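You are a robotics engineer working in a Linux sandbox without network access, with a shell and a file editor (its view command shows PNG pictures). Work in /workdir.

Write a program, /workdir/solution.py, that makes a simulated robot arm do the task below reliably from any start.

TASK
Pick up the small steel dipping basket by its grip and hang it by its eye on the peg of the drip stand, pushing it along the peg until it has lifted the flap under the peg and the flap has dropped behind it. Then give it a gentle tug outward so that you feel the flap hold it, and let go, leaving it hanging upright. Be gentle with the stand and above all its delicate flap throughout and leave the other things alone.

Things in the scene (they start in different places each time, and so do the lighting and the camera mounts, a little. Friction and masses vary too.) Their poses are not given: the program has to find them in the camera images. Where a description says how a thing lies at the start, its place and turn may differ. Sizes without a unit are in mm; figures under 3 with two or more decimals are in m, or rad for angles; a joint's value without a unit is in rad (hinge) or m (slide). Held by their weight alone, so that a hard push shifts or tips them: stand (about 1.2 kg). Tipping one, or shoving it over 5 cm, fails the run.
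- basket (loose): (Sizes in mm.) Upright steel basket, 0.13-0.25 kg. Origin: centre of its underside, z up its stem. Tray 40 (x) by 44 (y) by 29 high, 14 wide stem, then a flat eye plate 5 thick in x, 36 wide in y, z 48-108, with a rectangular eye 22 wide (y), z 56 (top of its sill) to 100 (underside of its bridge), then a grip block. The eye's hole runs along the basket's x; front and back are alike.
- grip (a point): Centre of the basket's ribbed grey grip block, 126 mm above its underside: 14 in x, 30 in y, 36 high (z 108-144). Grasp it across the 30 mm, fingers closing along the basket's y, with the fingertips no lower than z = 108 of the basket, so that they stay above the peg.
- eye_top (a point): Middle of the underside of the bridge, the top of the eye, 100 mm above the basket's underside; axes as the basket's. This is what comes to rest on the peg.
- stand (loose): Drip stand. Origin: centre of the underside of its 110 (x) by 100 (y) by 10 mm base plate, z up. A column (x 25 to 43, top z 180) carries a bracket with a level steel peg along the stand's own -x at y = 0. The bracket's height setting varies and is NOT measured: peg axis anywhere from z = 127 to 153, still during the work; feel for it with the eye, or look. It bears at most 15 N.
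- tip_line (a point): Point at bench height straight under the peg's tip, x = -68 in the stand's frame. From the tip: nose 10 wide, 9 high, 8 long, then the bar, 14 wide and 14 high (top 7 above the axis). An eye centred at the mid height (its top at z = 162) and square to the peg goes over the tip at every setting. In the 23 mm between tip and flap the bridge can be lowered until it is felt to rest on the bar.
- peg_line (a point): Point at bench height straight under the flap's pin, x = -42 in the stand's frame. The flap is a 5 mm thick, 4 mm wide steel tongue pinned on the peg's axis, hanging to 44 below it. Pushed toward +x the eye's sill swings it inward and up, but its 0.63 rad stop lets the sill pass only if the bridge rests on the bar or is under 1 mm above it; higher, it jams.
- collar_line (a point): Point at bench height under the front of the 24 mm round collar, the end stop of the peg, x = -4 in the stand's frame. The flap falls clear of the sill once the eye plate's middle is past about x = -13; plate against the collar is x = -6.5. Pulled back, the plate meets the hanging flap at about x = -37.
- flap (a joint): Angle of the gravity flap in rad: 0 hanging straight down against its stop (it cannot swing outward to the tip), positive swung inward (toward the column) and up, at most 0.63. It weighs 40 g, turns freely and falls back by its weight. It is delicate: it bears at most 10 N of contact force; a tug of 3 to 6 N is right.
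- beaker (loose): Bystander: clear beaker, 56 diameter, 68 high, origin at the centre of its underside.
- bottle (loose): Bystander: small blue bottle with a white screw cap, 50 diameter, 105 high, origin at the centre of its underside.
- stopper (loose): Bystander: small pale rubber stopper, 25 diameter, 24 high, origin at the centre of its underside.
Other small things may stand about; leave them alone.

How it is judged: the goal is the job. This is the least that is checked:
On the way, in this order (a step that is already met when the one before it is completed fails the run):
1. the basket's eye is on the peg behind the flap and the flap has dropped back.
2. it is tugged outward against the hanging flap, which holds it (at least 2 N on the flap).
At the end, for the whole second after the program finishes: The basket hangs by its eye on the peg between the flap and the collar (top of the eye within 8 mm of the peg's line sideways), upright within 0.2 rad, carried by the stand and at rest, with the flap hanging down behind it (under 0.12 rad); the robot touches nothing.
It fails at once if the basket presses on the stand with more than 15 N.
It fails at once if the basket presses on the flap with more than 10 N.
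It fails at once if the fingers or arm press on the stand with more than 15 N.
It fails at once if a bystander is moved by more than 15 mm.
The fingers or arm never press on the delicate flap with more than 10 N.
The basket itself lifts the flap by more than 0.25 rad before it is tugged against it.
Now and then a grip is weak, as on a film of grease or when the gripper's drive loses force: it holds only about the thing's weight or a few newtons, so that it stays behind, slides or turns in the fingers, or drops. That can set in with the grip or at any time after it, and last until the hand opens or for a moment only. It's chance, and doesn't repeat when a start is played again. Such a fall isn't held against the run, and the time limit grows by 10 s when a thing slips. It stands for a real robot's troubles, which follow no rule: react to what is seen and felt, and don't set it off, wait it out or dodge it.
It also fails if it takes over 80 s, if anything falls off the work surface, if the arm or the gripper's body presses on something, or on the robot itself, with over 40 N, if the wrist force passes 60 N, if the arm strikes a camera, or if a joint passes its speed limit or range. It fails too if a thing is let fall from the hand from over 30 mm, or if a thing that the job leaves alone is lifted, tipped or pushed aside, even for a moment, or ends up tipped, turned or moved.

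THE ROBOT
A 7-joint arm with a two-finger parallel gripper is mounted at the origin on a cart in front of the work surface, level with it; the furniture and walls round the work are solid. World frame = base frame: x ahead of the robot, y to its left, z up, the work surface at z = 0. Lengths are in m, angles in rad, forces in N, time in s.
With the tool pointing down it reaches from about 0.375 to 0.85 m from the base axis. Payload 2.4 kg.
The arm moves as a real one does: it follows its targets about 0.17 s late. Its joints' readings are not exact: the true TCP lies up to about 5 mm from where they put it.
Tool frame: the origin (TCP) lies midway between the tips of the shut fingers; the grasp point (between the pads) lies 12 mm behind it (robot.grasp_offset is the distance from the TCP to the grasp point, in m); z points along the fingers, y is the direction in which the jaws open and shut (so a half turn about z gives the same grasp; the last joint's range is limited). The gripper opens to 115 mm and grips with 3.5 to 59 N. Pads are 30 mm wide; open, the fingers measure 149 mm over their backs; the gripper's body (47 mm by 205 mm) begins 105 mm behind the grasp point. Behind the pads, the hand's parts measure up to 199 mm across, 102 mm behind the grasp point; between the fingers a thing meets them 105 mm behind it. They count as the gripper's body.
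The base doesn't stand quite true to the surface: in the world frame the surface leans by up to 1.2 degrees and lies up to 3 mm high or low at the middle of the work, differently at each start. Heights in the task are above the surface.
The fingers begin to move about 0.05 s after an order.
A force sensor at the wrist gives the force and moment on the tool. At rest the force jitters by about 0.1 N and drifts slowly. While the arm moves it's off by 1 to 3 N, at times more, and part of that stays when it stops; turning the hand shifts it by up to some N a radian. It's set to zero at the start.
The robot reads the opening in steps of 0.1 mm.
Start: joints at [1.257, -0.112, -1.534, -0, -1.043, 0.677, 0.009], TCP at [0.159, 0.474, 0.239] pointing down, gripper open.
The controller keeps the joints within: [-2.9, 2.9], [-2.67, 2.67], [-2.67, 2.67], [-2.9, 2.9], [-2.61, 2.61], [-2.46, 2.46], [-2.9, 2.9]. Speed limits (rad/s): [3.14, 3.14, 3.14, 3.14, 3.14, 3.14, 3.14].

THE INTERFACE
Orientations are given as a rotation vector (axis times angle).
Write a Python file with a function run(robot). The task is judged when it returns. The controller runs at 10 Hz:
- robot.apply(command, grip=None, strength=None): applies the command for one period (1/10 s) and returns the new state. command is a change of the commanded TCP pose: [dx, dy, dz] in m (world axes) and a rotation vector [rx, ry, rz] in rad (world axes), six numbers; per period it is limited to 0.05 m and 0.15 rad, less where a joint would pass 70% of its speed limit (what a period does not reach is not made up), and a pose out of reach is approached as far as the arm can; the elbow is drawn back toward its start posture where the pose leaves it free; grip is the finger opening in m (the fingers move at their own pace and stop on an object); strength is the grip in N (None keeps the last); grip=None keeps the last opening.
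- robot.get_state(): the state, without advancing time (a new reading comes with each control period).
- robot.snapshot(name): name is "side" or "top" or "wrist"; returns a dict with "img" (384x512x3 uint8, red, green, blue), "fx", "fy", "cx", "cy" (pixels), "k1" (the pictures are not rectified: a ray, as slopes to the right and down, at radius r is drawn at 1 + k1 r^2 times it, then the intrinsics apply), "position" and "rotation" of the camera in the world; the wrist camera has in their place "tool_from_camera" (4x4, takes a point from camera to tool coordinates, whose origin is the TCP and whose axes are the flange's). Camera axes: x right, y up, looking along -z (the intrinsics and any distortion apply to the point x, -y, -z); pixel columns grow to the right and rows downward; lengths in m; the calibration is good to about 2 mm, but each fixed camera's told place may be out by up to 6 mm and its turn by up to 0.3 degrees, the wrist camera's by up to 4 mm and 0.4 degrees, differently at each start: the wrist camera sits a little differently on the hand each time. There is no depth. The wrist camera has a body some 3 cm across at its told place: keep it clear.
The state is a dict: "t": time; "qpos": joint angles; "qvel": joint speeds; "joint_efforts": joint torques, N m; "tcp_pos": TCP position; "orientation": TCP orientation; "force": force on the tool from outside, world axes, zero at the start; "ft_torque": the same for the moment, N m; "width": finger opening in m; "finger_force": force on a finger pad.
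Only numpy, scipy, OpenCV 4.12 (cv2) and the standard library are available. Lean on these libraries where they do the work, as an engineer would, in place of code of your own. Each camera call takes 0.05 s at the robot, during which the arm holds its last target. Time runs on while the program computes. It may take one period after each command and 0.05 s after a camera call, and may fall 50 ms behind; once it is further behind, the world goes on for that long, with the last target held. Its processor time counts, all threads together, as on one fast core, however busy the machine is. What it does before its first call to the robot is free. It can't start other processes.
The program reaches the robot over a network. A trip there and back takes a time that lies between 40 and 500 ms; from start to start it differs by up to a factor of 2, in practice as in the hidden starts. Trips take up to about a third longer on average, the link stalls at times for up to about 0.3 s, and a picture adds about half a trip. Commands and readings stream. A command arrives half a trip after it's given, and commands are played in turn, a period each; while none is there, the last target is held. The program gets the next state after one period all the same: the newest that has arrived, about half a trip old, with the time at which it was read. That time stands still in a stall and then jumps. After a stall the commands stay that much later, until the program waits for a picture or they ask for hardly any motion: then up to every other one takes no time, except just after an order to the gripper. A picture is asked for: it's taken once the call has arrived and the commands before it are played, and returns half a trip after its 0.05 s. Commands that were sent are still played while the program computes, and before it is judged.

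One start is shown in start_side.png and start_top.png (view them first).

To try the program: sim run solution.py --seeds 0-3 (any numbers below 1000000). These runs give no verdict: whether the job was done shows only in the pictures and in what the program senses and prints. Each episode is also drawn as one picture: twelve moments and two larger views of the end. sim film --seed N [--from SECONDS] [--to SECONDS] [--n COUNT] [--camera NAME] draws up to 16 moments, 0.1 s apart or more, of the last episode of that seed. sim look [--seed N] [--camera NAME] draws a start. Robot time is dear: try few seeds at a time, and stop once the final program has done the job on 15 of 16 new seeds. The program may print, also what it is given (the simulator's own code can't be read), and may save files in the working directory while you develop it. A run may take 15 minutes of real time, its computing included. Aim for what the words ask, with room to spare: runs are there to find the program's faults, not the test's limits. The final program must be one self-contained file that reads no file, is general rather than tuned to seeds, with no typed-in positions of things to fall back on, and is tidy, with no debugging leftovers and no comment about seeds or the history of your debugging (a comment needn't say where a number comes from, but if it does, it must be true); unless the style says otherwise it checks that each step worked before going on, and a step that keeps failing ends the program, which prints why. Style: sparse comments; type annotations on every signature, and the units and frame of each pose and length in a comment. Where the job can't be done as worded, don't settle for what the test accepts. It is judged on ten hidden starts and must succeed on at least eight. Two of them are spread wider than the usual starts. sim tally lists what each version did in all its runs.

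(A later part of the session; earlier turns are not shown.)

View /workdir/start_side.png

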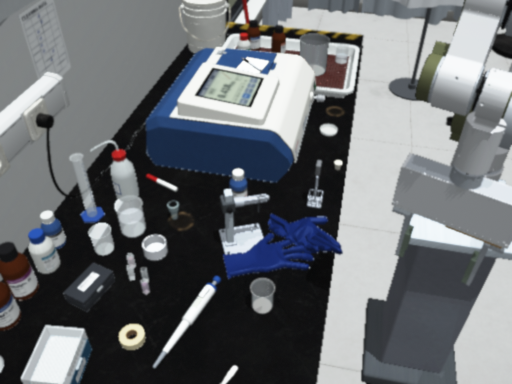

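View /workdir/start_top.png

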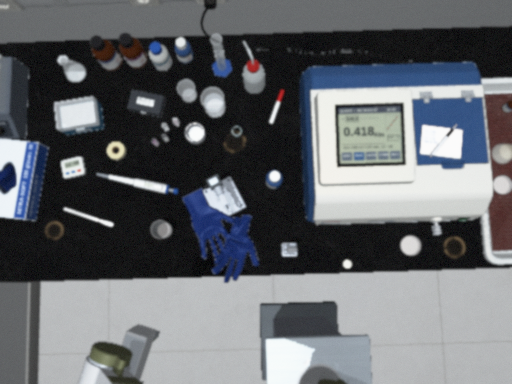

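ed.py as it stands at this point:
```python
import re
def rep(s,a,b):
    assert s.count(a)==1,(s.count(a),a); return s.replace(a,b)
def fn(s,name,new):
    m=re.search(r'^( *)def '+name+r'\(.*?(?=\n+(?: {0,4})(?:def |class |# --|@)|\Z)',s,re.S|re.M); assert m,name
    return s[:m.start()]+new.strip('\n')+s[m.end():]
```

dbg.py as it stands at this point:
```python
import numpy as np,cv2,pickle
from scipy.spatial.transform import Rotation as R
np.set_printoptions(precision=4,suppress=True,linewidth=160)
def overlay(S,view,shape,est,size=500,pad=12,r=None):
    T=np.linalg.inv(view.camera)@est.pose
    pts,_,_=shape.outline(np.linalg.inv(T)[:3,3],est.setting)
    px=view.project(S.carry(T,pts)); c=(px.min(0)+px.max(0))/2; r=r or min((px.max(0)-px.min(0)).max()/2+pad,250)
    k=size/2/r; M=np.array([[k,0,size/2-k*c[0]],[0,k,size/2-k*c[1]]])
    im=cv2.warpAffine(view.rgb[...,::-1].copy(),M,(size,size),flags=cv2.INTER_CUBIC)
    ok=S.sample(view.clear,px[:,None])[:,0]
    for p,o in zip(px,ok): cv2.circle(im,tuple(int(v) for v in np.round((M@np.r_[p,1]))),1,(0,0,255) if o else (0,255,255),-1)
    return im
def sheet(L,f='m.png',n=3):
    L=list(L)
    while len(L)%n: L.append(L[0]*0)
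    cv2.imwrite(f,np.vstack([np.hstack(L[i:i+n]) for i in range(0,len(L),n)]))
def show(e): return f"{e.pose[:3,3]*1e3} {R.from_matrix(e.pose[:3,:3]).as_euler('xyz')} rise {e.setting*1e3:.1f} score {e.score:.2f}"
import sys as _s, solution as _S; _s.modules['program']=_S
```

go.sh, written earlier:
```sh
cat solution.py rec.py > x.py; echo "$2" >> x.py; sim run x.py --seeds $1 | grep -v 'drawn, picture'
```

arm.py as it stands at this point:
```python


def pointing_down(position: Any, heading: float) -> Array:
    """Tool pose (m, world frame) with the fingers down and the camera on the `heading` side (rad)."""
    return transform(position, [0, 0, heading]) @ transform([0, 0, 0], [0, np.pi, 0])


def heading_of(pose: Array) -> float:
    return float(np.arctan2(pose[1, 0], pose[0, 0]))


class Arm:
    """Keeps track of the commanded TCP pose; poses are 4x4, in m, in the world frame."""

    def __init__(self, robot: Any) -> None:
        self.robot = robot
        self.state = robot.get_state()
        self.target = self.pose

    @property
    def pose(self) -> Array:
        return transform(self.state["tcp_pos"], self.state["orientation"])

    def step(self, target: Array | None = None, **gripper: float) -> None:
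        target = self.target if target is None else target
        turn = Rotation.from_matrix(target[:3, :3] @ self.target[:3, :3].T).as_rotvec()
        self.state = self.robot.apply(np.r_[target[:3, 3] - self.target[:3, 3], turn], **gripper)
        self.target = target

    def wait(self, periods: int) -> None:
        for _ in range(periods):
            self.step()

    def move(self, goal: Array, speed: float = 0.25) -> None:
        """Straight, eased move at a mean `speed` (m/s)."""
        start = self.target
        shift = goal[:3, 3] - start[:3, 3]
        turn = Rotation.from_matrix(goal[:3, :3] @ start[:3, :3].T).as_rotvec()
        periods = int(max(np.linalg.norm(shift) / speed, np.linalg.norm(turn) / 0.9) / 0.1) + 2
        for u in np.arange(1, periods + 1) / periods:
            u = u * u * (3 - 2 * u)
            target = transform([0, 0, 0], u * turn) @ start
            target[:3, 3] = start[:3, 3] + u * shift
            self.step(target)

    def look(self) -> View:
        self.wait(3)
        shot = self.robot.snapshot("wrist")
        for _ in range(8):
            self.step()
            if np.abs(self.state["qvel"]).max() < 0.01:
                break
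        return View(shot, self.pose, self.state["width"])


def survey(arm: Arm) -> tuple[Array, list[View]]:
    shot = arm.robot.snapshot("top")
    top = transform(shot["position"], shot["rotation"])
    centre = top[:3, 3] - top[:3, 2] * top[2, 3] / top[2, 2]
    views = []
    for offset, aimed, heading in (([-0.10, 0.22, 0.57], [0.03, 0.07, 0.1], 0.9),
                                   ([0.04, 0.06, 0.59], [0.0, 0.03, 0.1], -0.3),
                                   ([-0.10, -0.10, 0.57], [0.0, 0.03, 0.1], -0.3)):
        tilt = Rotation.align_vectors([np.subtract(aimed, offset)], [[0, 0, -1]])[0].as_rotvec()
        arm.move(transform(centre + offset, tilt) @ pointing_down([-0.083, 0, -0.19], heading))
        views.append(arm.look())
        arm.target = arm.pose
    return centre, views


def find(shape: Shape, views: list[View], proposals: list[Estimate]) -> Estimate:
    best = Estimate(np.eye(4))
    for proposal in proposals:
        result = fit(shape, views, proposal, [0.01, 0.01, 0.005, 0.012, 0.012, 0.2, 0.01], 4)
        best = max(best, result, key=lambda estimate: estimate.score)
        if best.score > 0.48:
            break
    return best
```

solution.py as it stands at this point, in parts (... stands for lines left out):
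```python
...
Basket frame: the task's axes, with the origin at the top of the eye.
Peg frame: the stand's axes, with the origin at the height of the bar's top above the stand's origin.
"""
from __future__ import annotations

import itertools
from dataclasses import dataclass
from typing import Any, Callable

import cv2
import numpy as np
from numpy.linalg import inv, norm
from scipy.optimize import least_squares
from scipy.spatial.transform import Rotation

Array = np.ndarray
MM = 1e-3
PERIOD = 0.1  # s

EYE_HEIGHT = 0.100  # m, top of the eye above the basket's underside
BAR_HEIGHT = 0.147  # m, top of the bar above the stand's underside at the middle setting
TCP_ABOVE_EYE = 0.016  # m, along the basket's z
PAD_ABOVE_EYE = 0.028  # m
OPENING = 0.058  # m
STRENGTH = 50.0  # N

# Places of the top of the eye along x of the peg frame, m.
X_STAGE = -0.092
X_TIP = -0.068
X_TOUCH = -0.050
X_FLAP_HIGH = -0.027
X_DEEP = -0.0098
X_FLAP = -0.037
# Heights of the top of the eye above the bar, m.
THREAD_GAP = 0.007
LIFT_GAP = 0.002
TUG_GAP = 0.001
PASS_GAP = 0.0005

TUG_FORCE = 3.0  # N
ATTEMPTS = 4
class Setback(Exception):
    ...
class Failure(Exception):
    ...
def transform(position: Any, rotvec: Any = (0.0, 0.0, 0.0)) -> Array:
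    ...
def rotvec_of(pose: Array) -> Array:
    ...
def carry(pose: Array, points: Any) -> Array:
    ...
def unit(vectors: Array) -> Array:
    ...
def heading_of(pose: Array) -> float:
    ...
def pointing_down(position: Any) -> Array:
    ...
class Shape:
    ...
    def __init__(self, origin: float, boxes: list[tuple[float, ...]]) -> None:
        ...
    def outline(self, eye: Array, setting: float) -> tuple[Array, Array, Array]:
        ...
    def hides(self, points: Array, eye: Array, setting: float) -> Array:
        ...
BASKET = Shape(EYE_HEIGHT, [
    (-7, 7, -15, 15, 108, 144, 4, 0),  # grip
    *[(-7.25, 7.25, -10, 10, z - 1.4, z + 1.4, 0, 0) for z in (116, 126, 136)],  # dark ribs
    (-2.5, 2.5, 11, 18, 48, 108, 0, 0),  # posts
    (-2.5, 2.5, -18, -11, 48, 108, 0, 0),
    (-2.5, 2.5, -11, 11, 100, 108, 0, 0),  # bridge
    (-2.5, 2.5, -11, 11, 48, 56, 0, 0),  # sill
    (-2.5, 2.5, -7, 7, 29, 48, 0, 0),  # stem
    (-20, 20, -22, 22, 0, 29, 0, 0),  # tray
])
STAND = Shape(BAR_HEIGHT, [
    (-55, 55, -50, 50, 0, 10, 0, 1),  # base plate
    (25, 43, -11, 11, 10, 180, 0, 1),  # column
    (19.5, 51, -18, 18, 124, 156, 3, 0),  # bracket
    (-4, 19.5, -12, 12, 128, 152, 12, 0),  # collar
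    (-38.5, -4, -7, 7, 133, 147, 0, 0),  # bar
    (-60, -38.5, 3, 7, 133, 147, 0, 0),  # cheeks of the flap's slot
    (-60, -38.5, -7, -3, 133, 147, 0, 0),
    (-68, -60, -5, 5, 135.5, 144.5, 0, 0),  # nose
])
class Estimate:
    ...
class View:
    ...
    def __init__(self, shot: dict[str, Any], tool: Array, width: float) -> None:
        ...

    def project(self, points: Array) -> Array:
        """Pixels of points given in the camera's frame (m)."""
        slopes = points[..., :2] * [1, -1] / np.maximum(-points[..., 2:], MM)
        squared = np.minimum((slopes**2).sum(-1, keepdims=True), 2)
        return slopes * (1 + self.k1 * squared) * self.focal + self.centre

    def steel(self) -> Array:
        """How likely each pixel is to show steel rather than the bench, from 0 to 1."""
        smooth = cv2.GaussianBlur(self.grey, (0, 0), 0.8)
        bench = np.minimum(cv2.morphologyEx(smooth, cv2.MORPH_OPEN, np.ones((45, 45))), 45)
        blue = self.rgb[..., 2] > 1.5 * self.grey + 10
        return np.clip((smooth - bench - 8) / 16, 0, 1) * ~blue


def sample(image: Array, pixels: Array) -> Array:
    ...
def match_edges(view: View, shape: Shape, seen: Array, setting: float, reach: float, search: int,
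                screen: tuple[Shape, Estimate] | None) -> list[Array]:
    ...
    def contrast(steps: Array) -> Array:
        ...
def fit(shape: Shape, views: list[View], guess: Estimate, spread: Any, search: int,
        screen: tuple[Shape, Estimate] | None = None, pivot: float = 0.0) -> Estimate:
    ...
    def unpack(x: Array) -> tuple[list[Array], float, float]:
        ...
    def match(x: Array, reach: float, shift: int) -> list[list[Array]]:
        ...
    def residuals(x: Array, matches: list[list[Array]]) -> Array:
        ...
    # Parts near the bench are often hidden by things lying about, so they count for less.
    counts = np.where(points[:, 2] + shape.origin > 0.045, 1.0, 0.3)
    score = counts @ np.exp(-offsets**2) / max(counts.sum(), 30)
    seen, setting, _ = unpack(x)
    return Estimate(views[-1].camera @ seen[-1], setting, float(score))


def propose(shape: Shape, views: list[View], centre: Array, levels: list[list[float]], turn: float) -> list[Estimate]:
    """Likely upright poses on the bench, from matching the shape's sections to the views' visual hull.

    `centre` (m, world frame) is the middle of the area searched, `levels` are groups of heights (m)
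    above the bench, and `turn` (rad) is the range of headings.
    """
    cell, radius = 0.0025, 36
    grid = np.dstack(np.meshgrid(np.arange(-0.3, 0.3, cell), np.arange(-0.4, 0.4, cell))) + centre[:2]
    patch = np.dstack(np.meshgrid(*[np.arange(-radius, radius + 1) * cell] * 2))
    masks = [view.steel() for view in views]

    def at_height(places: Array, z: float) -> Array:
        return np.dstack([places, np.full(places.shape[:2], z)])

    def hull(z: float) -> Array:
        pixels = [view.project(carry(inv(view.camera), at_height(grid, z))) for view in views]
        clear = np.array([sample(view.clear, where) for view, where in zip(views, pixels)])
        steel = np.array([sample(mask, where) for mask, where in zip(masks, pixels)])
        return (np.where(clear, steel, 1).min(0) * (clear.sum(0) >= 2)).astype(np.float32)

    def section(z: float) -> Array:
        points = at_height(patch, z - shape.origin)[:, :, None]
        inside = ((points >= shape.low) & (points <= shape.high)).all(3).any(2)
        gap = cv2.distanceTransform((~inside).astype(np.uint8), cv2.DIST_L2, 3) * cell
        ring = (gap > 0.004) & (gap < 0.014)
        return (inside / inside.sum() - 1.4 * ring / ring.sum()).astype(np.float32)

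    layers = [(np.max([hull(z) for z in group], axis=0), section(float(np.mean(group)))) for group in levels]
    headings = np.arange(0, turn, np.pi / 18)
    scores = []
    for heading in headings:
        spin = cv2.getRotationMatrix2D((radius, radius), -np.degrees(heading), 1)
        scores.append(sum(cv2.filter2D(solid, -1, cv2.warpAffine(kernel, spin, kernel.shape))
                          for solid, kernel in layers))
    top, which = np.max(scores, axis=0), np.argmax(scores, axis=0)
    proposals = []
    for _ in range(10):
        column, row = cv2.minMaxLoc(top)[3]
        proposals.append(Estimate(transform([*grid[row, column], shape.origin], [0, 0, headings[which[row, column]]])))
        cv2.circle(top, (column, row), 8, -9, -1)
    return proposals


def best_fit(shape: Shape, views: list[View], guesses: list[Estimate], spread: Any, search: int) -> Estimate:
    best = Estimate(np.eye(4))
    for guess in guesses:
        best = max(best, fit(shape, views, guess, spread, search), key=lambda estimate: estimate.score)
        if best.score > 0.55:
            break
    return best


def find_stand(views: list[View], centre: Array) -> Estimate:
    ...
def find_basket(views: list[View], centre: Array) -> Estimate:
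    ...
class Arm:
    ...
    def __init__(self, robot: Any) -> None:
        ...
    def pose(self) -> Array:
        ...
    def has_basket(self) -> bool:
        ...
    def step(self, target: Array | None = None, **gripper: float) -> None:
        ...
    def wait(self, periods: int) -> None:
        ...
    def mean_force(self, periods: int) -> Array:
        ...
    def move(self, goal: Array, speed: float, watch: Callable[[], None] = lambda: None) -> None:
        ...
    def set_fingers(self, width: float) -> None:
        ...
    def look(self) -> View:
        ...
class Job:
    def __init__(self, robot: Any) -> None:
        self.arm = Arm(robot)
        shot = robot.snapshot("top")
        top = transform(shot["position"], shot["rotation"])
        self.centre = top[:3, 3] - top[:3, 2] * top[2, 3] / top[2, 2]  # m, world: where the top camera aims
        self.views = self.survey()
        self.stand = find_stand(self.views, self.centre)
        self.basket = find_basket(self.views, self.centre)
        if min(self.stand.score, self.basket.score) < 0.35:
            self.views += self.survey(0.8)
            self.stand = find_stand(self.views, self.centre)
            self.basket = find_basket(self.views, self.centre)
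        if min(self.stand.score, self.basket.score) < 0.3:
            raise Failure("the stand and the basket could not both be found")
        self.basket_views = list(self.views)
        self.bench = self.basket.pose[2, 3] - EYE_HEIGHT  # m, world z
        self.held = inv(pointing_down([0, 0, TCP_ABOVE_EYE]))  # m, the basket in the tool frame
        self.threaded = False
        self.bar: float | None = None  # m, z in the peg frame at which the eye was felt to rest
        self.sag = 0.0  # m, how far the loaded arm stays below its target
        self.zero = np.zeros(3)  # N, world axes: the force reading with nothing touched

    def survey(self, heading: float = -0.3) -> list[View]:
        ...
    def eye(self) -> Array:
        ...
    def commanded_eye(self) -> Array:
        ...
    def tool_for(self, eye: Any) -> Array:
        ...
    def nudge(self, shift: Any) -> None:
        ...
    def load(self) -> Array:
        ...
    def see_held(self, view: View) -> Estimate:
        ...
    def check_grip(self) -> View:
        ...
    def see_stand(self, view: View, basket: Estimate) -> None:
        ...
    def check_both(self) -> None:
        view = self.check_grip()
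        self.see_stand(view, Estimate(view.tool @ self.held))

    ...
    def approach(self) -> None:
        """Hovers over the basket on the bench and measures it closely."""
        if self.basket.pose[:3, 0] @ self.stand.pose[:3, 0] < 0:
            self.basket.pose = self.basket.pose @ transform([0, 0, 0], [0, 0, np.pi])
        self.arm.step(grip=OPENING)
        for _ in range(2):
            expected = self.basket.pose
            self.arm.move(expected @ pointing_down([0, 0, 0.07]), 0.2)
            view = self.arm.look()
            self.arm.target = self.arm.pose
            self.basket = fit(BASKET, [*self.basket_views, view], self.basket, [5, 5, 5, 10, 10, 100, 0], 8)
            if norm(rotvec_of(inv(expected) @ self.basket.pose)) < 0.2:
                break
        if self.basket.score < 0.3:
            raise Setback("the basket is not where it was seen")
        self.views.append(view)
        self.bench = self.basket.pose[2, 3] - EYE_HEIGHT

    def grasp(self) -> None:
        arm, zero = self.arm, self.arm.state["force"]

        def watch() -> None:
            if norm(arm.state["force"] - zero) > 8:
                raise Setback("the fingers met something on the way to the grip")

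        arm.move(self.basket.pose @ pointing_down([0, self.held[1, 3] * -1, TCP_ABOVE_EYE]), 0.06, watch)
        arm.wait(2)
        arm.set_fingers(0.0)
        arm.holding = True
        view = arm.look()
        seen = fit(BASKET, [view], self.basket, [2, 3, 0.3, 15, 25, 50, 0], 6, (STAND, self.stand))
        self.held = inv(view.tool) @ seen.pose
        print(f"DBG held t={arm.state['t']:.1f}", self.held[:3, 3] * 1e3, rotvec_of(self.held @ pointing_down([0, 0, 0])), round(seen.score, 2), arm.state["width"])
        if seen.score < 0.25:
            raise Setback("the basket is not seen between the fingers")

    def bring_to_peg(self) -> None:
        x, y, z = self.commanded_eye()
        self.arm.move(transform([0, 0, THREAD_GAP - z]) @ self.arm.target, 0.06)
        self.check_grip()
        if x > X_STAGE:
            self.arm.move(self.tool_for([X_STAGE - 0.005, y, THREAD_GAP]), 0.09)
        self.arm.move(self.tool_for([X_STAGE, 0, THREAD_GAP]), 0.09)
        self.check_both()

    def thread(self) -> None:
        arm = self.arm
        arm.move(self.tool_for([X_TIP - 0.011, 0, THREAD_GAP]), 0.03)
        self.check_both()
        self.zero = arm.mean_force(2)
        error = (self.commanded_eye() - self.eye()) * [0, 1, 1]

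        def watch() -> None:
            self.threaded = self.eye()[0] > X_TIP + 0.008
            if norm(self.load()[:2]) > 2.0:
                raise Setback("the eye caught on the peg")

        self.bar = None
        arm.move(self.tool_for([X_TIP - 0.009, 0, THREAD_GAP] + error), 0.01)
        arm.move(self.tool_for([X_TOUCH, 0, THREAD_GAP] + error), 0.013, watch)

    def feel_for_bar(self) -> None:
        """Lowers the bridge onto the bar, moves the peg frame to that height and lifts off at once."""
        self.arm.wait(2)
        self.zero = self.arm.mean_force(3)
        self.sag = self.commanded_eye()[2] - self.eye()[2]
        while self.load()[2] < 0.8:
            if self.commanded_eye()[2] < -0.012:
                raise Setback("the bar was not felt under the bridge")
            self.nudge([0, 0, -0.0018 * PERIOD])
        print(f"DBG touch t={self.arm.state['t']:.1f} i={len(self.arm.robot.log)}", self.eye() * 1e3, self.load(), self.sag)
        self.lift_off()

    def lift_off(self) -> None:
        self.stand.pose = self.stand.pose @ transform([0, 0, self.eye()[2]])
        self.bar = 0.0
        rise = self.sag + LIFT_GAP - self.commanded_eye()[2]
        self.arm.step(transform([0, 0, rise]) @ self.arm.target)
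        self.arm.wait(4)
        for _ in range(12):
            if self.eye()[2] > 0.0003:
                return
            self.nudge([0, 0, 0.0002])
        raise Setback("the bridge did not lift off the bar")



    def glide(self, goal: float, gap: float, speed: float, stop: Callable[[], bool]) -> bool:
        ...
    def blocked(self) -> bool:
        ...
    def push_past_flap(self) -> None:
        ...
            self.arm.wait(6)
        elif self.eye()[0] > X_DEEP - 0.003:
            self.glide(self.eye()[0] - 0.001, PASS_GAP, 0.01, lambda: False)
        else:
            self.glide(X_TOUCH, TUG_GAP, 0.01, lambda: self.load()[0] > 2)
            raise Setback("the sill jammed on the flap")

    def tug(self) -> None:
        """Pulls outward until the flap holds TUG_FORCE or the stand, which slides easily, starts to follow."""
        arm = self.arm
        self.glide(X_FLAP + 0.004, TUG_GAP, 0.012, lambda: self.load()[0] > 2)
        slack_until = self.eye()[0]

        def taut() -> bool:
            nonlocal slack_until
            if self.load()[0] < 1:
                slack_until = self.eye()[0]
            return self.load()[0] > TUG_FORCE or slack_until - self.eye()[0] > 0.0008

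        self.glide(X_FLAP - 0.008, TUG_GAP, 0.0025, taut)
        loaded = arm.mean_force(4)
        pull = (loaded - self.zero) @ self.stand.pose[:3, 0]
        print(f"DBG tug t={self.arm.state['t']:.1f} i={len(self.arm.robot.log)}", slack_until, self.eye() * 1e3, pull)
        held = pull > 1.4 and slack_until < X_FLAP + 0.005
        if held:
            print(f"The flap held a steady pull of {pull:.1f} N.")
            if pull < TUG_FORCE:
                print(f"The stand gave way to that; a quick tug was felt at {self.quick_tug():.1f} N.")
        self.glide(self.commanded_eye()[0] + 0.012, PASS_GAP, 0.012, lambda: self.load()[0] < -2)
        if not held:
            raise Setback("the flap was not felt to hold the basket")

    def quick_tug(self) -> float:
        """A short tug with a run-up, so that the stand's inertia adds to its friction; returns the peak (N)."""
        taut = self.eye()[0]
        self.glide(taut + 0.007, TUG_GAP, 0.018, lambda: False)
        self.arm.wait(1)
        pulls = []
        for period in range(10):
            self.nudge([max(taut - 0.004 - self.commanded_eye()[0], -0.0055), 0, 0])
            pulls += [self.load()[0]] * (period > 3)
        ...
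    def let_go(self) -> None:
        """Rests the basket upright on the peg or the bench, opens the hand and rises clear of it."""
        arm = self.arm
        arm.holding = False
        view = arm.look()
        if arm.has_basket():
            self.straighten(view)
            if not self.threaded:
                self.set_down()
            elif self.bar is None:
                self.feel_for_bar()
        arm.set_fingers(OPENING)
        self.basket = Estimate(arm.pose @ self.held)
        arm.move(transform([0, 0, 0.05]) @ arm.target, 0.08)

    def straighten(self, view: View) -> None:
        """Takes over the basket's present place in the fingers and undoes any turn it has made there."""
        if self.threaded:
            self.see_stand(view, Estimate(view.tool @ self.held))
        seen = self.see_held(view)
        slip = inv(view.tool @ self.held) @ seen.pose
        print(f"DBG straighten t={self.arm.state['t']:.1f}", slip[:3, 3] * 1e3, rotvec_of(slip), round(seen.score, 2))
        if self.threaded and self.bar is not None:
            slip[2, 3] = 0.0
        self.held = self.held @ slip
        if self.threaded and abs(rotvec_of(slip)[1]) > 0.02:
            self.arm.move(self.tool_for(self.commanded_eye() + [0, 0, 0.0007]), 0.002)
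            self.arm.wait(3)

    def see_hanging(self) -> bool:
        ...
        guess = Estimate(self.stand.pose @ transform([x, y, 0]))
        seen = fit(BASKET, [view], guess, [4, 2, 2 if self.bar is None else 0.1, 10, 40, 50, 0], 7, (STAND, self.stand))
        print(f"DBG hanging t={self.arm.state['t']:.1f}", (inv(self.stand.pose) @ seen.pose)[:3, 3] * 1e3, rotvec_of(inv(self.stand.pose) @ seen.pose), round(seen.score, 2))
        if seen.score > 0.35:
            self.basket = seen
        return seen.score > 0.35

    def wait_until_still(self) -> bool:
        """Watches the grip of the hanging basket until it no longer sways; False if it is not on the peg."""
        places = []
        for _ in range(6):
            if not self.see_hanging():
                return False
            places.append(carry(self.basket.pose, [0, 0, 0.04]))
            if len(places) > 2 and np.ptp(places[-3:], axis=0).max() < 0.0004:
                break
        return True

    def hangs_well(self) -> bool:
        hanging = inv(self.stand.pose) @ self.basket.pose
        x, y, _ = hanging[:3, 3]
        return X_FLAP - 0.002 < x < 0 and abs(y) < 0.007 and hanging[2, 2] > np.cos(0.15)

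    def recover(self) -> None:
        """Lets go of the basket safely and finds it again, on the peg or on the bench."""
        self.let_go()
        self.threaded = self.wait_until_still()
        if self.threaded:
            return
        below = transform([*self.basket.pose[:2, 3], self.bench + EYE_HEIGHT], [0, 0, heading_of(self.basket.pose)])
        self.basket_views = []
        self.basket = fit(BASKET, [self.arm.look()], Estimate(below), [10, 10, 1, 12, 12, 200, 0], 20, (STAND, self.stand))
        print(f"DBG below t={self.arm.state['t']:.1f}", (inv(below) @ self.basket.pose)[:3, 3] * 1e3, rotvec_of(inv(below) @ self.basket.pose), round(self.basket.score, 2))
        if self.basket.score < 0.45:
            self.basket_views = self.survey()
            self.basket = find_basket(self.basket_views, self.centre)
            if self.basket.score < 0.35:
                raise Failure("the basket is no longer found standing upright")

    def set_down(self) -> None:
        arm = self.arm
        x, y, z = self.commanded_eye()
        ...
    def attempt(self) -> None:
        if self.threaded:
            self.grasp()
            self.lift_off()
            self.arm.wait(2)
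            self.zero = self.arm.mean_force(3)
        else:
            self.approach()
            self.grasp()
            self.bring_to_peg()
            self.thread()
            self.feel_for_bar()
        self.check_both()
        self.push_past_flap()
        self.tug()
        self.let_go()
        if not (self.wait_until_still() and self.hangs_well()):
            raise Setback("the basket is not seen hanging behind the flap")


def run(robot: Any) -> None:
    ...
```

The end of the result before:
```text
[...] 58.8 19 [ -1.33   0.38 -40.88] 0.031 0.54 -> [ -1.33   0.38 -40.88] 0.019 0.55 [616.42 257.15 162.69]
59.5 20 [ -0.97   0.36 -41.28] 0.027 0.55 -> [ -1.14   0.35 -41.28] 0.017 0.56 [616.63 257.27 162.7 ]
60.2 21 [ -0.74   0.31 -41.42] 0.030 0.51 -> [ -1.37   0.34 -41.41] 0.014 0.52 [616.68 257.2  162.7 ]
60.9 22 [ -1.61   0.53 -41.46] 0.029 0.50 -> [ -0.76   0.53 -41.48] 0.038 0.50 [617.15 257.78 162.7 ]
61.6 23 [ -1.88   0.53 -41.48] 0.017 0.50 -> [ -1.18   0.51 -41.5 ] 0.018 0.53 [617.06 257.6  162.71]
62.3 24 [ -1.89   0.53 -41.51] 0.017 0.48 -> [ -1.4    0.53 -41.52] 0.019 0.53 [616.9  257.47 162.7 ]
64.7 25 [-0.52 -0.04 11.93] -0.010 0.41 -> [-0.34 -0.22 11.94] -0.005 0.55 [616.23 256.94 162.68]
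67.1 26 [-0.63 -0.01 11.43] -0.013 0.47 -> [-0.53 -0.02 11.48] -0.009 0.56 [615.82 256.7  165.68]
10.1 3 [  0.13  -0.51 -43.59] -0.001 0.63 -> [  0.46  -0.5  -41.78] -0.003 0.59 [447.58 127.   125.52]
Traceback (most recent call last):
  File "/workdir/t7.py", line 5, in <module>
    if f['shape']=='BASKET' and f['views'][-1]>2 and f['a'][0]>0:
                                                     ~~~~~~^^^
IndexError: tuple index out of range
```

```bash
cd /workdir; python3 - <<'E'
from ed import *
s=open('solution.py').read()
s=rep(s,"best.score > 0.55","best.score > 0.48")
s=fn(s,'tug','''
    def tug(self) -> None:
        """Pulls outward until the flap holds TUG_FORCE, or until the stand or the grip starts to give."""
        arm, axes = self.arm, self.stand.pose[:3, :3]
        moment_zero = arm.state["ft_torque"]
        self.glide(X_FLAP + 0.003, TUG_GAP, 0.012, lambda: self.load()[0] > 2)
        slack_until, slack_pulls = self.eye()[0], [0.0]

        def taut() -> bool:
            nonlocal slack_until
            # The sill is far below the wrist, so the moment shows first contact better than the force.
            if (moment_zero - arm.state["ft_torque"]) @ axes[:, 1] < 0.08:
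                slack_until = self.eye()[0]
                slack_pulls.append(self.load()[0])
            return self.load()[0] > TUG_FORCE or slack_until - self.eye()[0] > 0.0013

        self.glide(X_FLAP - 0.007, TUG_GAP, 0.0025, taut)
        slack = float(np.median(slack_pulls[-10:]))
        pull = (arm.mean_force(4) - self.zero) @ axes[:, 0] - slack
        print(f"DBG tug t={self.arm.state['t']:.1f} i={len(self.arm.robot.log)}", slack_until, self.eye() * 1e3, pull, slack)
        held = pull > 1.4 and slack_until < X_FLAP + 0.005
        if held:
            print(f"The flap held a steady pull of {pull:.1f} N.")
            if pull < TUG_FORCE:
                print(f"The stand gave way to that; a quick tug was felt at {self.quick_tug() - slack:.1f} N.")
        self.glide(self.commanded_eye()[0] + 0.011, PASS_GAP, 0.012, lambda: self.load()[0] < -2)
        if not held:
            raise Setback("the flap was not felt to hold the basket")
''')
s=fn(s,'wait_until_still','''
    def wait_until_still(self) -> None:
        """Tracks the ribs of the hanging basket's grip until they no longer sway."""
        ribs = carry(self.basket.pose, [[0.007, 0, 0.026]])
        views, sway = [], []
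        deadline = self.arm.state["t"] + 5
        while self.arm.state["t"] < deadline:
            views.append(self.arm.look(settle=False))
            first, last = (view.project(carry(inv(view.camera), ribs)).astype(np.float32) for view in (views[0], views[-1]))
            tracked = cv2.calcOpticalFlowPyrLK(views[0].rgb, views[-1].rgb, first, last.copy(), winSize=(17, 17),
                                               maxLevel=0, flags=cv2.OPTFLOW_USE_INITIAL_FLOW)[0]
            sway.append((tracked - last)[0, 1])
            if len(sway) >= 4 and np.ptp(sway[-4:]) < 0.25:
                print("DBG sway", np.round(sway, 2))
                return
        print("DBG sway", np.round(sway, 2))
        print("The basket still sways a little.")
''')
s=fn(s,'look','''
    def look(self, settle: bool = True) -> View:
        """A wrist picture, taken once the arm has come to rest."""
        for period in range(10 * settle):
            self.step()
            if period >= 2 and self.fresh and np.abs(self.state["qvel"]).max() < 0.015:
                break
        shot = self.robot.snapshot("wrist")
        self.step()
        return View(shot, self.pose, self.state["width"])
''')
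s=rep(s,"self.threaded = self.wait_until_still()","self.threaded = self.see_hanging()")
s=rep(s,'''        if not (self.wait_until_still() and self.hangs_well()):
            raise Setback("the basket is not seen hanging behind the flap")
''','''        if not (self.see_hanging() and self.hangs_well()):
            raise Setback("the basket is not seen hanging behind the flap")
        self.wait_until_still()
''')
s=rep(s,'''            self.lift_off()
            self.arm.wait(2)
''','''            self.lift_off()
            self.arm.move(self.tool_for(self.commanded_eye()), 0.01)
            self.arm.wait(3)
''')
s=fn(s,'bring_to_peg','''
    def bring_to_peg(self) -> None:
        """Carries the basket low and slowly, so that it lands on its feet should it slip out."""
        x, y, z = self.commanded_eye()
        self.arm.move(transform([0, 0, CARRY_HEIGHT]) @ self.arm.target, 0.06)
        self.check_grip()
        if x > X_STAGE:
            self.arm.move(self.tool_for([X_STAGE - 0.005, y, z + CARRY_HEIGHT]), CARRY_SPEED)
        self.arm.move(self.tool_for([X_STAGE, 0, z + CARRY_HEIGHT]), CARRY_SPEED)
        self.arm.move(self.tool_for([X_STAGE, 0, THREAD_GAP]), 0.05)
        self.check_both()
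''')
s=rep(s,"STRENGTH = 50.0  # N\n","STRENGTH = 50.0  # N\nCARRY_HEIGHT = 0.032  # m, underside above the bench\nCARRY_SPEED = 0.05  # m/s\n")
open('solution.py','w').write(s)
E
cat > exp.py <<'E'
def _qt(self):
    for back,over,n in [(.008,.004,2),(.010,.004,5),(.010,.006,4),(.010,.006,2),(.010,.008,3)]:
        x0=self.eye()[0]; self.glide(x0+back,.002,.018,lambda:False); self.arm.wait(2)
        i=len(self.arm.robot.log); P=[]
        for k in range(n+7):
            self.nudge([-(back+over)/n*(k<n),0,0]); P.append(np.r_[(self.eye()[0]-x0)*1e3,self.eye()[2]*1e3])
        L=self.arm.robot.log[i:]; Rs=self.stand.pose[:3,:3]
        F=np.array([(l['force']-L[0]['force'])@Rs[:,0] for l in L]); M=np.array([(l['ft_torque']-L[0]['ft_torque'])@Rs[:,1]/-.295 for l in L])
        print(back,over,n,'\n x',np.round(P,1)[:,0],'\n z',np.round(P,1)[:,1],'\n F',F.round(1),'\n C',((M-.47*F)/.53).round(1),'\n t',np.diff([l['t'] for l in L]).round(2))
    return 0
Job.quick_tug=_qt
E
bash go.sh 3 "$(cat exp.py)"
```

```text
seed 3: ran (54.42 s, 0.67 s of it while the program computed)
  peaks (forces smoothed over 0.04 s; joint_speed as a share of its limit): {'wrist_N': 3.72, 'joint_speed': 0.49}
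  printed:
    DBG held t=12.8 [ 0.25   -0.0286 15.8808] [-0.0046 -0.003  -0.0019] 0.66 0.029744
    DBG grip t=14.3 [ 0.0033 -0.1082 -0.0302] [-0.0008 -0.0004  0.0002] 0.67
    DBG grip t=18.6 [ 0.0073 -0.0214 -0.0582] [-0.     -0.0003  0.0004] 0.65
    DBG stand t=18.6 [0.5941 0.5678 0.    ] [-0.      0.      0.0038] 0.56
    DBG grip t=20.0 [ 0.0429 -0.0438 -0.0161] [ 0.0001 -0.001   0.0003] 0.63
    DBG stand t=20.0 [-0.1006 -0.0375  0.    ] [-0.     -0.      0.0021] 0.55
    DBG touch t=27.5 i=244 [-50.2787   0.0937   0.1085] [-0.4741  0.189   1.0726] 0.00021899828145961406
    DBG grip t=29.2 [-0.1    -0.0175  0.0015] [0.0002 0.0013 0.0003] 0.55
    DBG stand t=29.2 [-0.131  -0.0664 -0.    ] [-0.     -0.      0.0031] 0.53
    DBG pushed t=36.0 i=326 True [-11.5907  -0.1117   0.4996] [0.1405 0.227  0.1621] 0.0 0.00027105001272696374
    DBG tug t=41.6 i=382 -0.03738160501731815 [-40.3734   0.1556   0.9782] 2.134043916692298 -0.03617757283395502
    The flap held a steady pull of 2.1 N.
    0.008 0.004 2 
     x [ 5.1  6.1  6.5  4.1  0.1 -0.2 -0.5 -2.3 -3.3] 
     z [1.4 1.6 1.7 1.1 1.6 3.1 3.1 2.4 1.9] 
     F [ 0.  -0.6 -0.5 -0.9  0.6  1.3  1.9  1.8  1.7] 
     C [-0.   0.3  0.3  0.5  1.9  2.4  3.1  2.2  2.3] 
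     t [0.12 0.09 0.11 0.1  0.09 0.09 0.12 0.1 ]
    0.01 0.004 5 
     x [ 7.6  8.3  8.8  8.8  6.2  3.9  1.3 -0.6 -1.  -1.9 -3.  -3.4] 
     z [1.7 1.6 1.8 1.6 1.4 1.9 2.2 2.6 3.1 2.8 2.3 2.1] 
     F [ 0.  -0.3 -0.   0.8 -0.4  0.  -0.4  1.2  2.1  2.1  1.7  1.9] 
     C [-0.   0.1 -0.  -0.1 -0.1 -0.1  0.1  1.3  2.4  2.4  2.3  2.3] 
     t [0.08 0.11 0.11 0.1  0.1  0.08 0.12 0.1  0.1  0.09 0.11]
    0.01 0.006 4 
     x [ 7.6  8.4  8.7  8.1  4.5  0.4 -0.8 -2.5 -4.8 -5.4 -5.7] 
     z [1.6 1.6 1.7 1.5 1.4 2.  3.  3.4 2.5 2.1 2. ] 
     F [ 0.  -0.2 -0.1  1.   0.2 -0.3  2.6  2.4  1.8  2.2  2.2] 
     C [-0.  -0.1 -0.2 -0.1 -0.1 -0.1  2.5  2.2  1.9  2.1  2. ] 
     t [0.1  0.1  0.09 0.11 0.1  0.1  0.09 0.11 0.09 0.1 ]
    0.01 0.006 2 
     x [ 7.8  8.5  8.9  5.2 -0.5 -1.2 -2.8 -4.9 -5.7] 
     z [1.6 1.6 1.8 1.1 1.9 3.7 3.4 2.3 1.8] 
     F [ 0.  -0.4 -0.3  0.6  2.1  2.5  2.1  1.4  2.1] 
     C [-0.   0.2  0.  -0.4  1.   2.3  2.6  2.3  2. ] 
     t [0.08 0.12 0.11 0.1  0.1  0.09 0.09 0.12]
    0.01 0.008 3 
     x [ 7.8  8.7  8.9  7.   1.1 -1.5 -4.3 -6.5 -7.4 -7.6] 
     z [1.7 1.7 1.8 1.5 1.6 3.  3.8 2.9 2.1 2. ] 
     F [ 0.  -0.  -0.2  0.1 -0.3  2.7  2.   1.7  2.3  2.3] 
     C [-0.  -0.2 -0.  -0.2  0.2  2.6  2.2  2.   2.   2.1] 
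     t [0.11 0.09 0.1  0.11 0.1  0.1  0.08 0.12 0.1 ]
    The stand gave way to that; a quick tug was felt at 0.0 N.
    DBG stand t=52.3 [ 2.5715 -0.79    0.    ] [ 0.     -0.      0.0163] 0.18
    Setback at 52.3 s: the stand is not where it was seen.
    DBG stand t=53.0 [ 2.5419 -0.7649  0.    ] [ 0.     -0.      0.0153] 0.18
    Stopped: the stand is not where it was seen.
    saved d/r_119979.pkl
1 run
```

```bash
cd /workdir; python3 - <<'E'
from ed import *
s=open('solution.py').read()
s=rep(s,'''        self.bar: float | None = None  # m, z in the peg frame at which the eye was felt to rest''','''        self.bar = 0.0  # m, z in the peg frame at which the eye was felt to rest''')
s=rep(s,"        self.bar = None\n","")
s=rep(s,"X_FLAP = -0.037\n","X_FLAP = -0.037\nX_REST = -0.025\n")
s=fn(s,'see_stand','''
    def see_stand(self, view: View, basket: Array) -> bool:
        """Refines the peg's place and heading; `basket` is the pose (m, world frame) of what may hide it."""
        seen = fit(STAND, [view], self.stand, [4, 4, 0.01, 0.1, 0.1, 20, 3], 9, (BASKET, Estimate(basket)))
        print(f"DBG stand t={self.arm.state['t']:.1f}", (inv(self.stand.pose) @ seen.pose)[:3, 3] * 1e3, rotvec_of(inv(self.stand.pose) @ seen.pose), round(seen.score, 2))
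        if seen.score > 0.28:
            self.stand = seen
        return seen.score > 0.28
''')
s=fn(s,'check_both','''
    def check_alignment(self) -> None:
        """Checks the grip and measures the peg again, at the height at which the bar was felt."""
        view = self.check_grip()
        self.stand.pose, self.bar = self.stand.pose @ transform([0, 0, self.bar]), 0.0
        if not self.see_stand(view, view.tool @ self.held):
            raise Setback("the stand is not where it was seen")
''')
s=s.replace("check_both","check_alignment")
s=rep(s,"moves the peg frame to that height and lifts off at once","and lifts it off again at once")
s=s.replace("onto the bar, and lifts","onto the bar and lifts")
s=rep(s,'''        self.stand.pose = self.stand.pose @ transform([0, 0, self.eye()[2]])
        self.bar = 0.0
        rise = self.sag + LIFT_GAP - self.commanded_eye()[2]
''','''        """Notes the height at which the bridge rests on the bar and raises it just clear."""
        x, _, self.bar = self.eye()
        rise = self.bar + self.sag + (LIFT_GAP if x < X_FLAP_HIGH else TUG_GAP) - self.commanded_eye()[2]
''')
s=rep(s,"if self.eye()[2] > 0.0003:","if self.eye()[2] > self.bar + 0.0003:")
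s=rep(s,'''        self.glide(self.commanded_eye()[0] + 0.011, PASS_GAP''','''            dragged = min(self.eye()[0] - slack_until + 0.0008, 0)
            self.stand.pose = self.stand.pose @ transform([dragged, 0, 0])
        self.glide(X_REST if held else X_FLAP + 0.004, PASS_GAP''')
s=rep(s,"elif self.bar is None:","elif self.eye()[2] > self.bar + 0.004:")
s=rep(s,'''        if self.threaded and self.bar is not None:
            slip[2, 3] = 0.0
''','')
s=rep(s,"self.see_stand(view, Estimate(view.tool @ self.held))","self.see_stand(view, view.tool @ self.held)")
s=fn(s,'see_hanging','''
    def see_released(self) -> None:
        """Looks for the basket where it was let go: hanging on the peg or standing on the bench below."""
        view, last, screen = self.arm.look(), self.basket.pose, (STAND, self.stand)
        below = transform([*last[:2, 3], self.bench + EYE_HEIGHT], [0, 0, heading_of(last)])
        self.basket = fit(BASKET, [view], Estimate(below), [10, 10, 1, 12, 12, 200, 0], 20, screen)
        self.basket_views, self.threaded = [], False
        print(f"DBG below t={self.arm.state['t']:.1f}", (inv(below) @ self.basket.pose)[:3, 3] * 1e3, rotvec_of(inv(below) @ self.basket.pose), round(self.basket.score, 2))
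        x, y, _ = (inv(self.stand.pose) @ last)[:3, 3]
        if x > X_TIP - 0.005 and abs(y) < 0.01:
            self.see_stand(view, last)
            guess = Estimate(self.stand.pose @ transform([x, y, 0]))
            hanging = fit(BASKET, [view], guess, [4, 2, 0.1, 10, 40, 50, 0], 7, (STAND, self.stand))
            print(f"DBG hanging t={self.arm.state['t']:.1f}", (inv(self.stand.pose) @ hanging.pose)[:3, 3] * 1e3, rotvec_of(inv(self.stand.pose) @ hanging.pose), round(hanging.score, 2))
            if hanging.score > max(0.3, self.basket.score - 0.05):
                self.basket, self.threaded = hanging, True
''')
s=rep(s,"return X_FLAP - 0.002 < x","return self.threaded and X_FLAP - 0.002 < x")
s=fn(s,'recover','''
    def recover(self) -> None:
        """Lets go of the basket safely and finds it again, on the peg or on the bench."""
        if self.arm.state["width"] < OPENING - 0.005:
            self.let_go()
        else:
            self.arm.move(transform([0, 0, max(0.07 - self.commanded_eye()[2] - TCP_ABOVE_EYE, 0)]) @ self.arm.target, 0.08)
        self.see_released()
        if self.basket.score < 0.45 and not self.threaded:
            self.basket_views = self.survey()
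            self.basket = find_basket(self.basket_views, self.centre)
            if self.basket.score < 0.35:
                raise Failure("the basket is no longer found standing upright")
''')
s=rep(s,"        if not (self.see_hanging() and self.hangs_well()):","        self.see_released()\n        if not self.hangs_well():")
s=rep(s,"        self.views.append(view)\n","")
s=rep(s,"self.basket, [5, 5, 5, 10, 10, 100, 0], 8)","self.basket,\n                              [5, 5, 5 if self.basket_views else 1, 10, 10, 100, 0], 8)")
# hull helper + corridor check
s=rep(s,'''def propose(''','''def visual_hull(views: list[View], places: Array, z: float) -> Array:
    """From 0 to 1: how surely steel or another pale thing stands at a grid of `places` at height `z` (m, world frame)."""
    points = np.dstack([places, np.full(places.shape[:2], z)])
    pixels = [view.project(carry(inv(view.camera), points)) for view in views]
    clear = np.array([sample(view.clear, where) for view, where in zip(views, pixels)])
    pale = np.array([sample(view.pale, where) for view, where in zip(views, pixels)])
    return (np.where(clear, pale, 1).min(0) * (clear.sum(0) >= 2)).astype(np.float32)


def propose(''')
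i=s.index("    masks = [view.steel()"); j=s.index("    def section(")
s=s[:i]+"\n"+s[j:]
s=rep(s,"points = at_height(patch, z - shape.origin)[:, :, None]","points = np.dstack([patch, np.full(patch.shape[:2], z - shape.origin)])[:, :, None]")
s=rep(s,"(np.max([hull(z) for z in group], axis=0), section(float(np.mean(group)))) for group in levels]","(np.max([visual_hull(views, grid, z) for z in group], axis=0), section(float(np.mean(group))))\n              for group in levels]")
s=rep(s,'''    def steel(self) -> Array:
        """How likely each pixel is to show steel rather than the bench, from 0 to 1."""''','''    @cached_property
    def pale(self) -> Array:
        """From 0 to 1: how surely each pixel shows something pale rather than the bench or something blue."""''')
s=rep(s,"from typing","from functools import cached_property\nfrom typing")
s=fn(s,'bring_to_peg','''
    def way_is_clear(self, route: Array) -> bool:
        """Whether the survey shows no bystander near a route of places (m, peg frame's x and y)."""
        steps = np.concatenate([np.linspace(a, b, 40) for a, b in zip(route, route[1:])])
        grid = np.dstack(np.meshgrid(np.arange(-0.4, -0.07, 0.004), np.arange(-0.35, 0.35, 0.004)))
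        near = KDTree(steps).query(grid, distance_upper_bound=0.04)[0] < 0.04
        near &= norm(grid - self.first_place, axis=2) > 0.04
        places = carry(self.stand.pose, np.dstack([grid, np.zeros(grid.shape[:2])]))[..., :2]
        cells = [np.sum(near & (visual_hull(self.views, places, z) > 0.5)) for z in (0.06, 0.1)]
        print("DBG corridor", cells)
        return max(cells) < 6

    def bring_to_peg(self) -> None:
        """Carries the basket slowly and, if nothing is in the way, low: then it lands upright if it slips out."""
        x, y, z = self.commanded_eye()
        route = np.array([[x, y], *[[X_STAGE - 0.005, y]] * int(x > X_STAGE), [X_STAGE, 0]])
        height = CARRY_LOW if self.way_is_clear(route) else CARRY_HIGH
        self.arm.move(transform([0, 0, height]) @ self.arm.target, 0.06)
        self.check_grip()
        for place in route[1:]:
            self.arm.move(self.tool_for([*place, z + height]), CARRY_SPEED)
        self.arm.move(self.tool_for([X_STAGE, 0, THREAD_GAP]), 0.05)
        self.check_alignment()
''')
s=rep(s,"CARRY_HEIGHT = 0.032  # m, underside above the bench","CARRY_LOW, CARRY_HIGH = 0.032, 0.12  # m, the basket's underside above the bench")
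s=rep(s,"from scipy.spatial.transform","from scipy.spatial import KDTree\nfrom scipy.spatial.transform")
s=rep(s,"        self.basket_views = list(self.views)\n","        self.basket_views = self.views\n        self.first_place = (inv(self.stand.pose) @ self.basket.pose)[:2, 3]  # m, peg frame\n")
open('solution.py','w').write(s)
E
python3 - <<'E'
from dbg import *; import solution as S,glob
L=[]
for f in sorted(glob.glob('d/r_*.pkl')):
    D=pickle.load(open(f,'rb')); V=[S.View(*v) for v in D['views'][:3]]
    g=np.dstack(np.meshgrid(np.arange(.3,.8,.002),np.arange(-.1,.6,.002)))
    im=np.dstack([S.visual_hull(V,g,.06),S.visual_hull(V,g,.1),S.visual_hull(V,g,.1)])
    L.append(cv2.resize((im*255).astype(np.uint8),None,fx=1.5,fy=1.5))
sheet(L,n=4)
E
bash go.sh 5-6 "_arm_fault('bring_to_peg','drop',28)"
```

View /workdir/m.png

```text
seed 5: ran (74.68 s, 0.69 s of it while the program computed)
  peaks (forces smoothed over 0.04 s; joint_speed as a share of its limit): {'wrist_N': 22.14, 'joint_speed': 0.49}
  printed:
    DBG held t=13.3 [ 0.021  -1.2264 16.1359] [ 0.0007 -0.0067  0.0046] 0.68 0.029887
    DBG corridor [np.int64(0), np.int64(0)]
    DBG grip t=14.8 [-0.4065 -0.0487 -1.2799] [-0.0006  0.0096  0.0004] 0.69
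    Setback at 17.1 s: the basket left the fingers.
    DBG below t=20.4 [-21.673  -22.8218  -0.235 ] [-0.0186  0.0431  0.0901] 0.48
    DBG held t=24.3 [ 3.4355 -0.7089 16.1616] [-0.0053  0.0244 -0.0077] 0.38 0.029315
    DBG corridor [np.int64(0), np.int64(0)]
    DBG grip t=25.8 [-0.1794 -0.0906 -0.8937] [-0.0005 -0.0002 -0.0011] 0.44
    DBG grip t=27.9 [-1.3223 -0.0682  6.3157] [-0.0005  0.0347 -0.0006] 0.44
    Setback at 27.9 s: the basket shifted in the fingers.
    DBG straighten t=28.5 [-1.3009 -0.0177  6.5134] [-0.0006  0.0341 -0.0009] 0.44
    DBG below t=32.2 [ 2.6208 -0.5946 -0.0267] [ 0.0064 -0.0103  0.0146] 0.62
    DBG held t=36.0 [ 0.0641 -0.8056 16.0944] [-0.0017 -0.0094  0.005 ] 0.6 0.029744
    DBG corridor [np.int64(0), np.int64(0)]
    DBG grip t=37.6 [0.026  0.0341 0.055 ] [ 0.0008 -0.0002 -0.0014] 0.67
    DBG grip t=39.5 [-0.0657 -0.4438 -0.1475] [-0.0034  0.0001  0.002 ] 0.68
    DBG stand t=39.5 [2.0292 3.0918 0.0001] [-0.      0.      0.0018] 0.58
    DBG grip t=41.0 [ 0.0298 -0.3987 -0.0546] [-0.0037 -0.0006  0.0012] 0.63
    DBG stand t=41.0 [-0.0028  0.006   0.0001] [-0.     -0.      0.0042] 0.62
    DBG touch t=50.1 i=435 [-49.9176   0.1361  -2.729 ] [-0.3435  0.0649  0.9996] 8.062546498495068e-05
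    DBG grip t=51.7 [-0.1915 -0.3027 -0.0477] [-0.0028  0.0041  0.0026] 0.6
    DBG stand t=51.7 [0.1419 0.2345 0.0001] [ 0.     -0.      0.0022] 0.61
    DBG pushed t=58.8 i=519 True [-11.2219  -0.0549   0.4978] [-0.6101  0.1188  0.0372] 0.0 9.504045667952765e-05
    DBG tug t=64.8 i=579 -0.03866087998042053 [-41.1355  -0.0683   1.0017] 0.314615637457877 0.142339086842653
    Setback at 65.5 s: the flap was not felt to hold the basket.
    DBG stand t=66.3 [ 0.2245 -0.2094  0.0001] [ 0.      0.     -0.0039] 0.49
    DBG straighten t=66.3 [ 0.4736 -0.2175 -0.5395] [-0.0015 -0.0198  0.0019] 0.6
    DBG below t=68.4 [-10.1965   1.0512   0.1414] [ 0.0095 -0.0011 -0.012 ] 0.43
    DBG stand t=68.4 [ 0.0641 -0.5313  0.    ] [-0.      0.     -0.0006] 0.61
    DBG hanging t=68.4 [-31.9874  -0.4247  -0.0001] [0.0041 0.0172 0.0101] 0.62
    Setback at 70.4 s: the grip lost its force.
    DBG stand t=71.2 [-0.0058  0.4399  0.    ] [ 0. -0. -0.] 0.48
    DBG straighten t=71.2 [-0.5019 -0.0862  1.7542] [-0.0003  0.0118  0.0019] 0.58
    DBG below t=73.2 [-3.6564 -0.2802  0.1294] [ 0.0028  0.0031 -0.0689] 0.36
    DBG stand t=73.2 [-0.0387 -0.4809  0.    ] [ 0.      0.     -0.0006] 0.55
    DBG hanging t=73.2 [-31.1877  -0.8475  -0.0019] [0.0015 0.0146 0.0148] 0.57
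    Stopped: still no success after 4 attempts.
    saved d/r_029854.pkl
seed 6: ran (55.86 s, 0.59 s of it while the program computed)
  peaks (forces smoothed over 0.04 s; joint_speed as a share of its limit): {'wrist_N': 3.03, 'joint_speed': 0.48}
  printed:
    DBG held t=12.2 [ 0.223  -0.9704 15.7514] [-0.0052 -0.0014 -0.0013] 0.68 0.029744
    DBG corridor [np.int64(0), np.int64(0)]
    DBG grip t=13.7 [-0.1066  0.0072 -0.3208] [0.0004 0.0002 0.0017] 0.69
    Setback at 16.1 s: the basket left the fingers.
    DBG below t=19.1 [-1.4666  1.7442 -0.0454] [ 0.0044 -0.0015 -0.0187] 0.57
    DBG held t=22.8 [ 0.2196 -0.7614 15.9423] [ 0.0002 -0.0029 -0.0024] 0.63 0.029744
    DBG corridor [np.int64(0), np.int64(0)]
    DBG grip t=24.1 [ 0.0083 -0.1052 -0.0012] [-0.0002  0.001  -0.0016] 0.62
    DBG grip t=25.6 [-0.1772 -0.0727 -0.3196] [ 0.      0.0031 -0.0004] 0.66
    DBG stand t=25.6 [3.8827 0.0454 0.0001] [-0.      0.     -0.0033] 0.6
    DBG grip t=26.9 [-0.129  -0.0937 -0.1313] [-0.0001  0.0032 -0.0004] 0.63
    DBG stand t=26.9 [-0.2289  0.1341  0.0001] [-0.      0.     -0.0017] 0.55
    DBG touch t=34.0 i=304 [-50.1442   0.0707   0.6491] [-0.2845 -0.0043  0.8113] 0.00021967540553259265
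    DBG grip t=35.4 [-0.203  -0.0623  0.2394] [-0.0001  0.0075 -0.0003] 0.62
    DBG stand t=35.4 [-0.9712 -0.0042  0.0001] [-0.      0.      0.0098] 0.61
    DBG pushed t=42.2 i=384 True [-11.2082   0.1233   0.49  ] [-0.1496  0.0553 -0.248 ] 0.0 0.0002593896312640033
    DBG tug t=47.9 i=442 -0.03802190527128654 [-40.6137  -0.0971   1.0193] 2.0392074484556653 0.12814441102466773
    The flap held a steady pull of 2.0 N.
    The stand gave way to that; a quick tug was felt at 2.4 N.
    DBG stand t=51.4 [-0.7214  0.1876  0.0001] [-0.     -0.     -0.0012] 0.54
    DBG straighten t=51.4 [-0.2421 -0.1532  0.241 ] [-0.0008  0.0091  0.0005] 0.61
    DBG below t=53.3 [ 3.2324  4.0147 -0.1528] [0.0103 0.0052 0.0864] 0.44
    DBG stand t=53.3 [ 0.151  -0.4811  0.    ] [ 0.     -0.     -0.0049] 0.64
    DBG hanging t=53.3 [-24.3405  -0.6002  -0.0005] [ 0.0015 -0.0078 -0.0101] 0.63
    DBG sway [0.   0.02 0.04 0.05]
    The basket hangs behind the flap.
    saved d/r_131811.pkl
2 run
```

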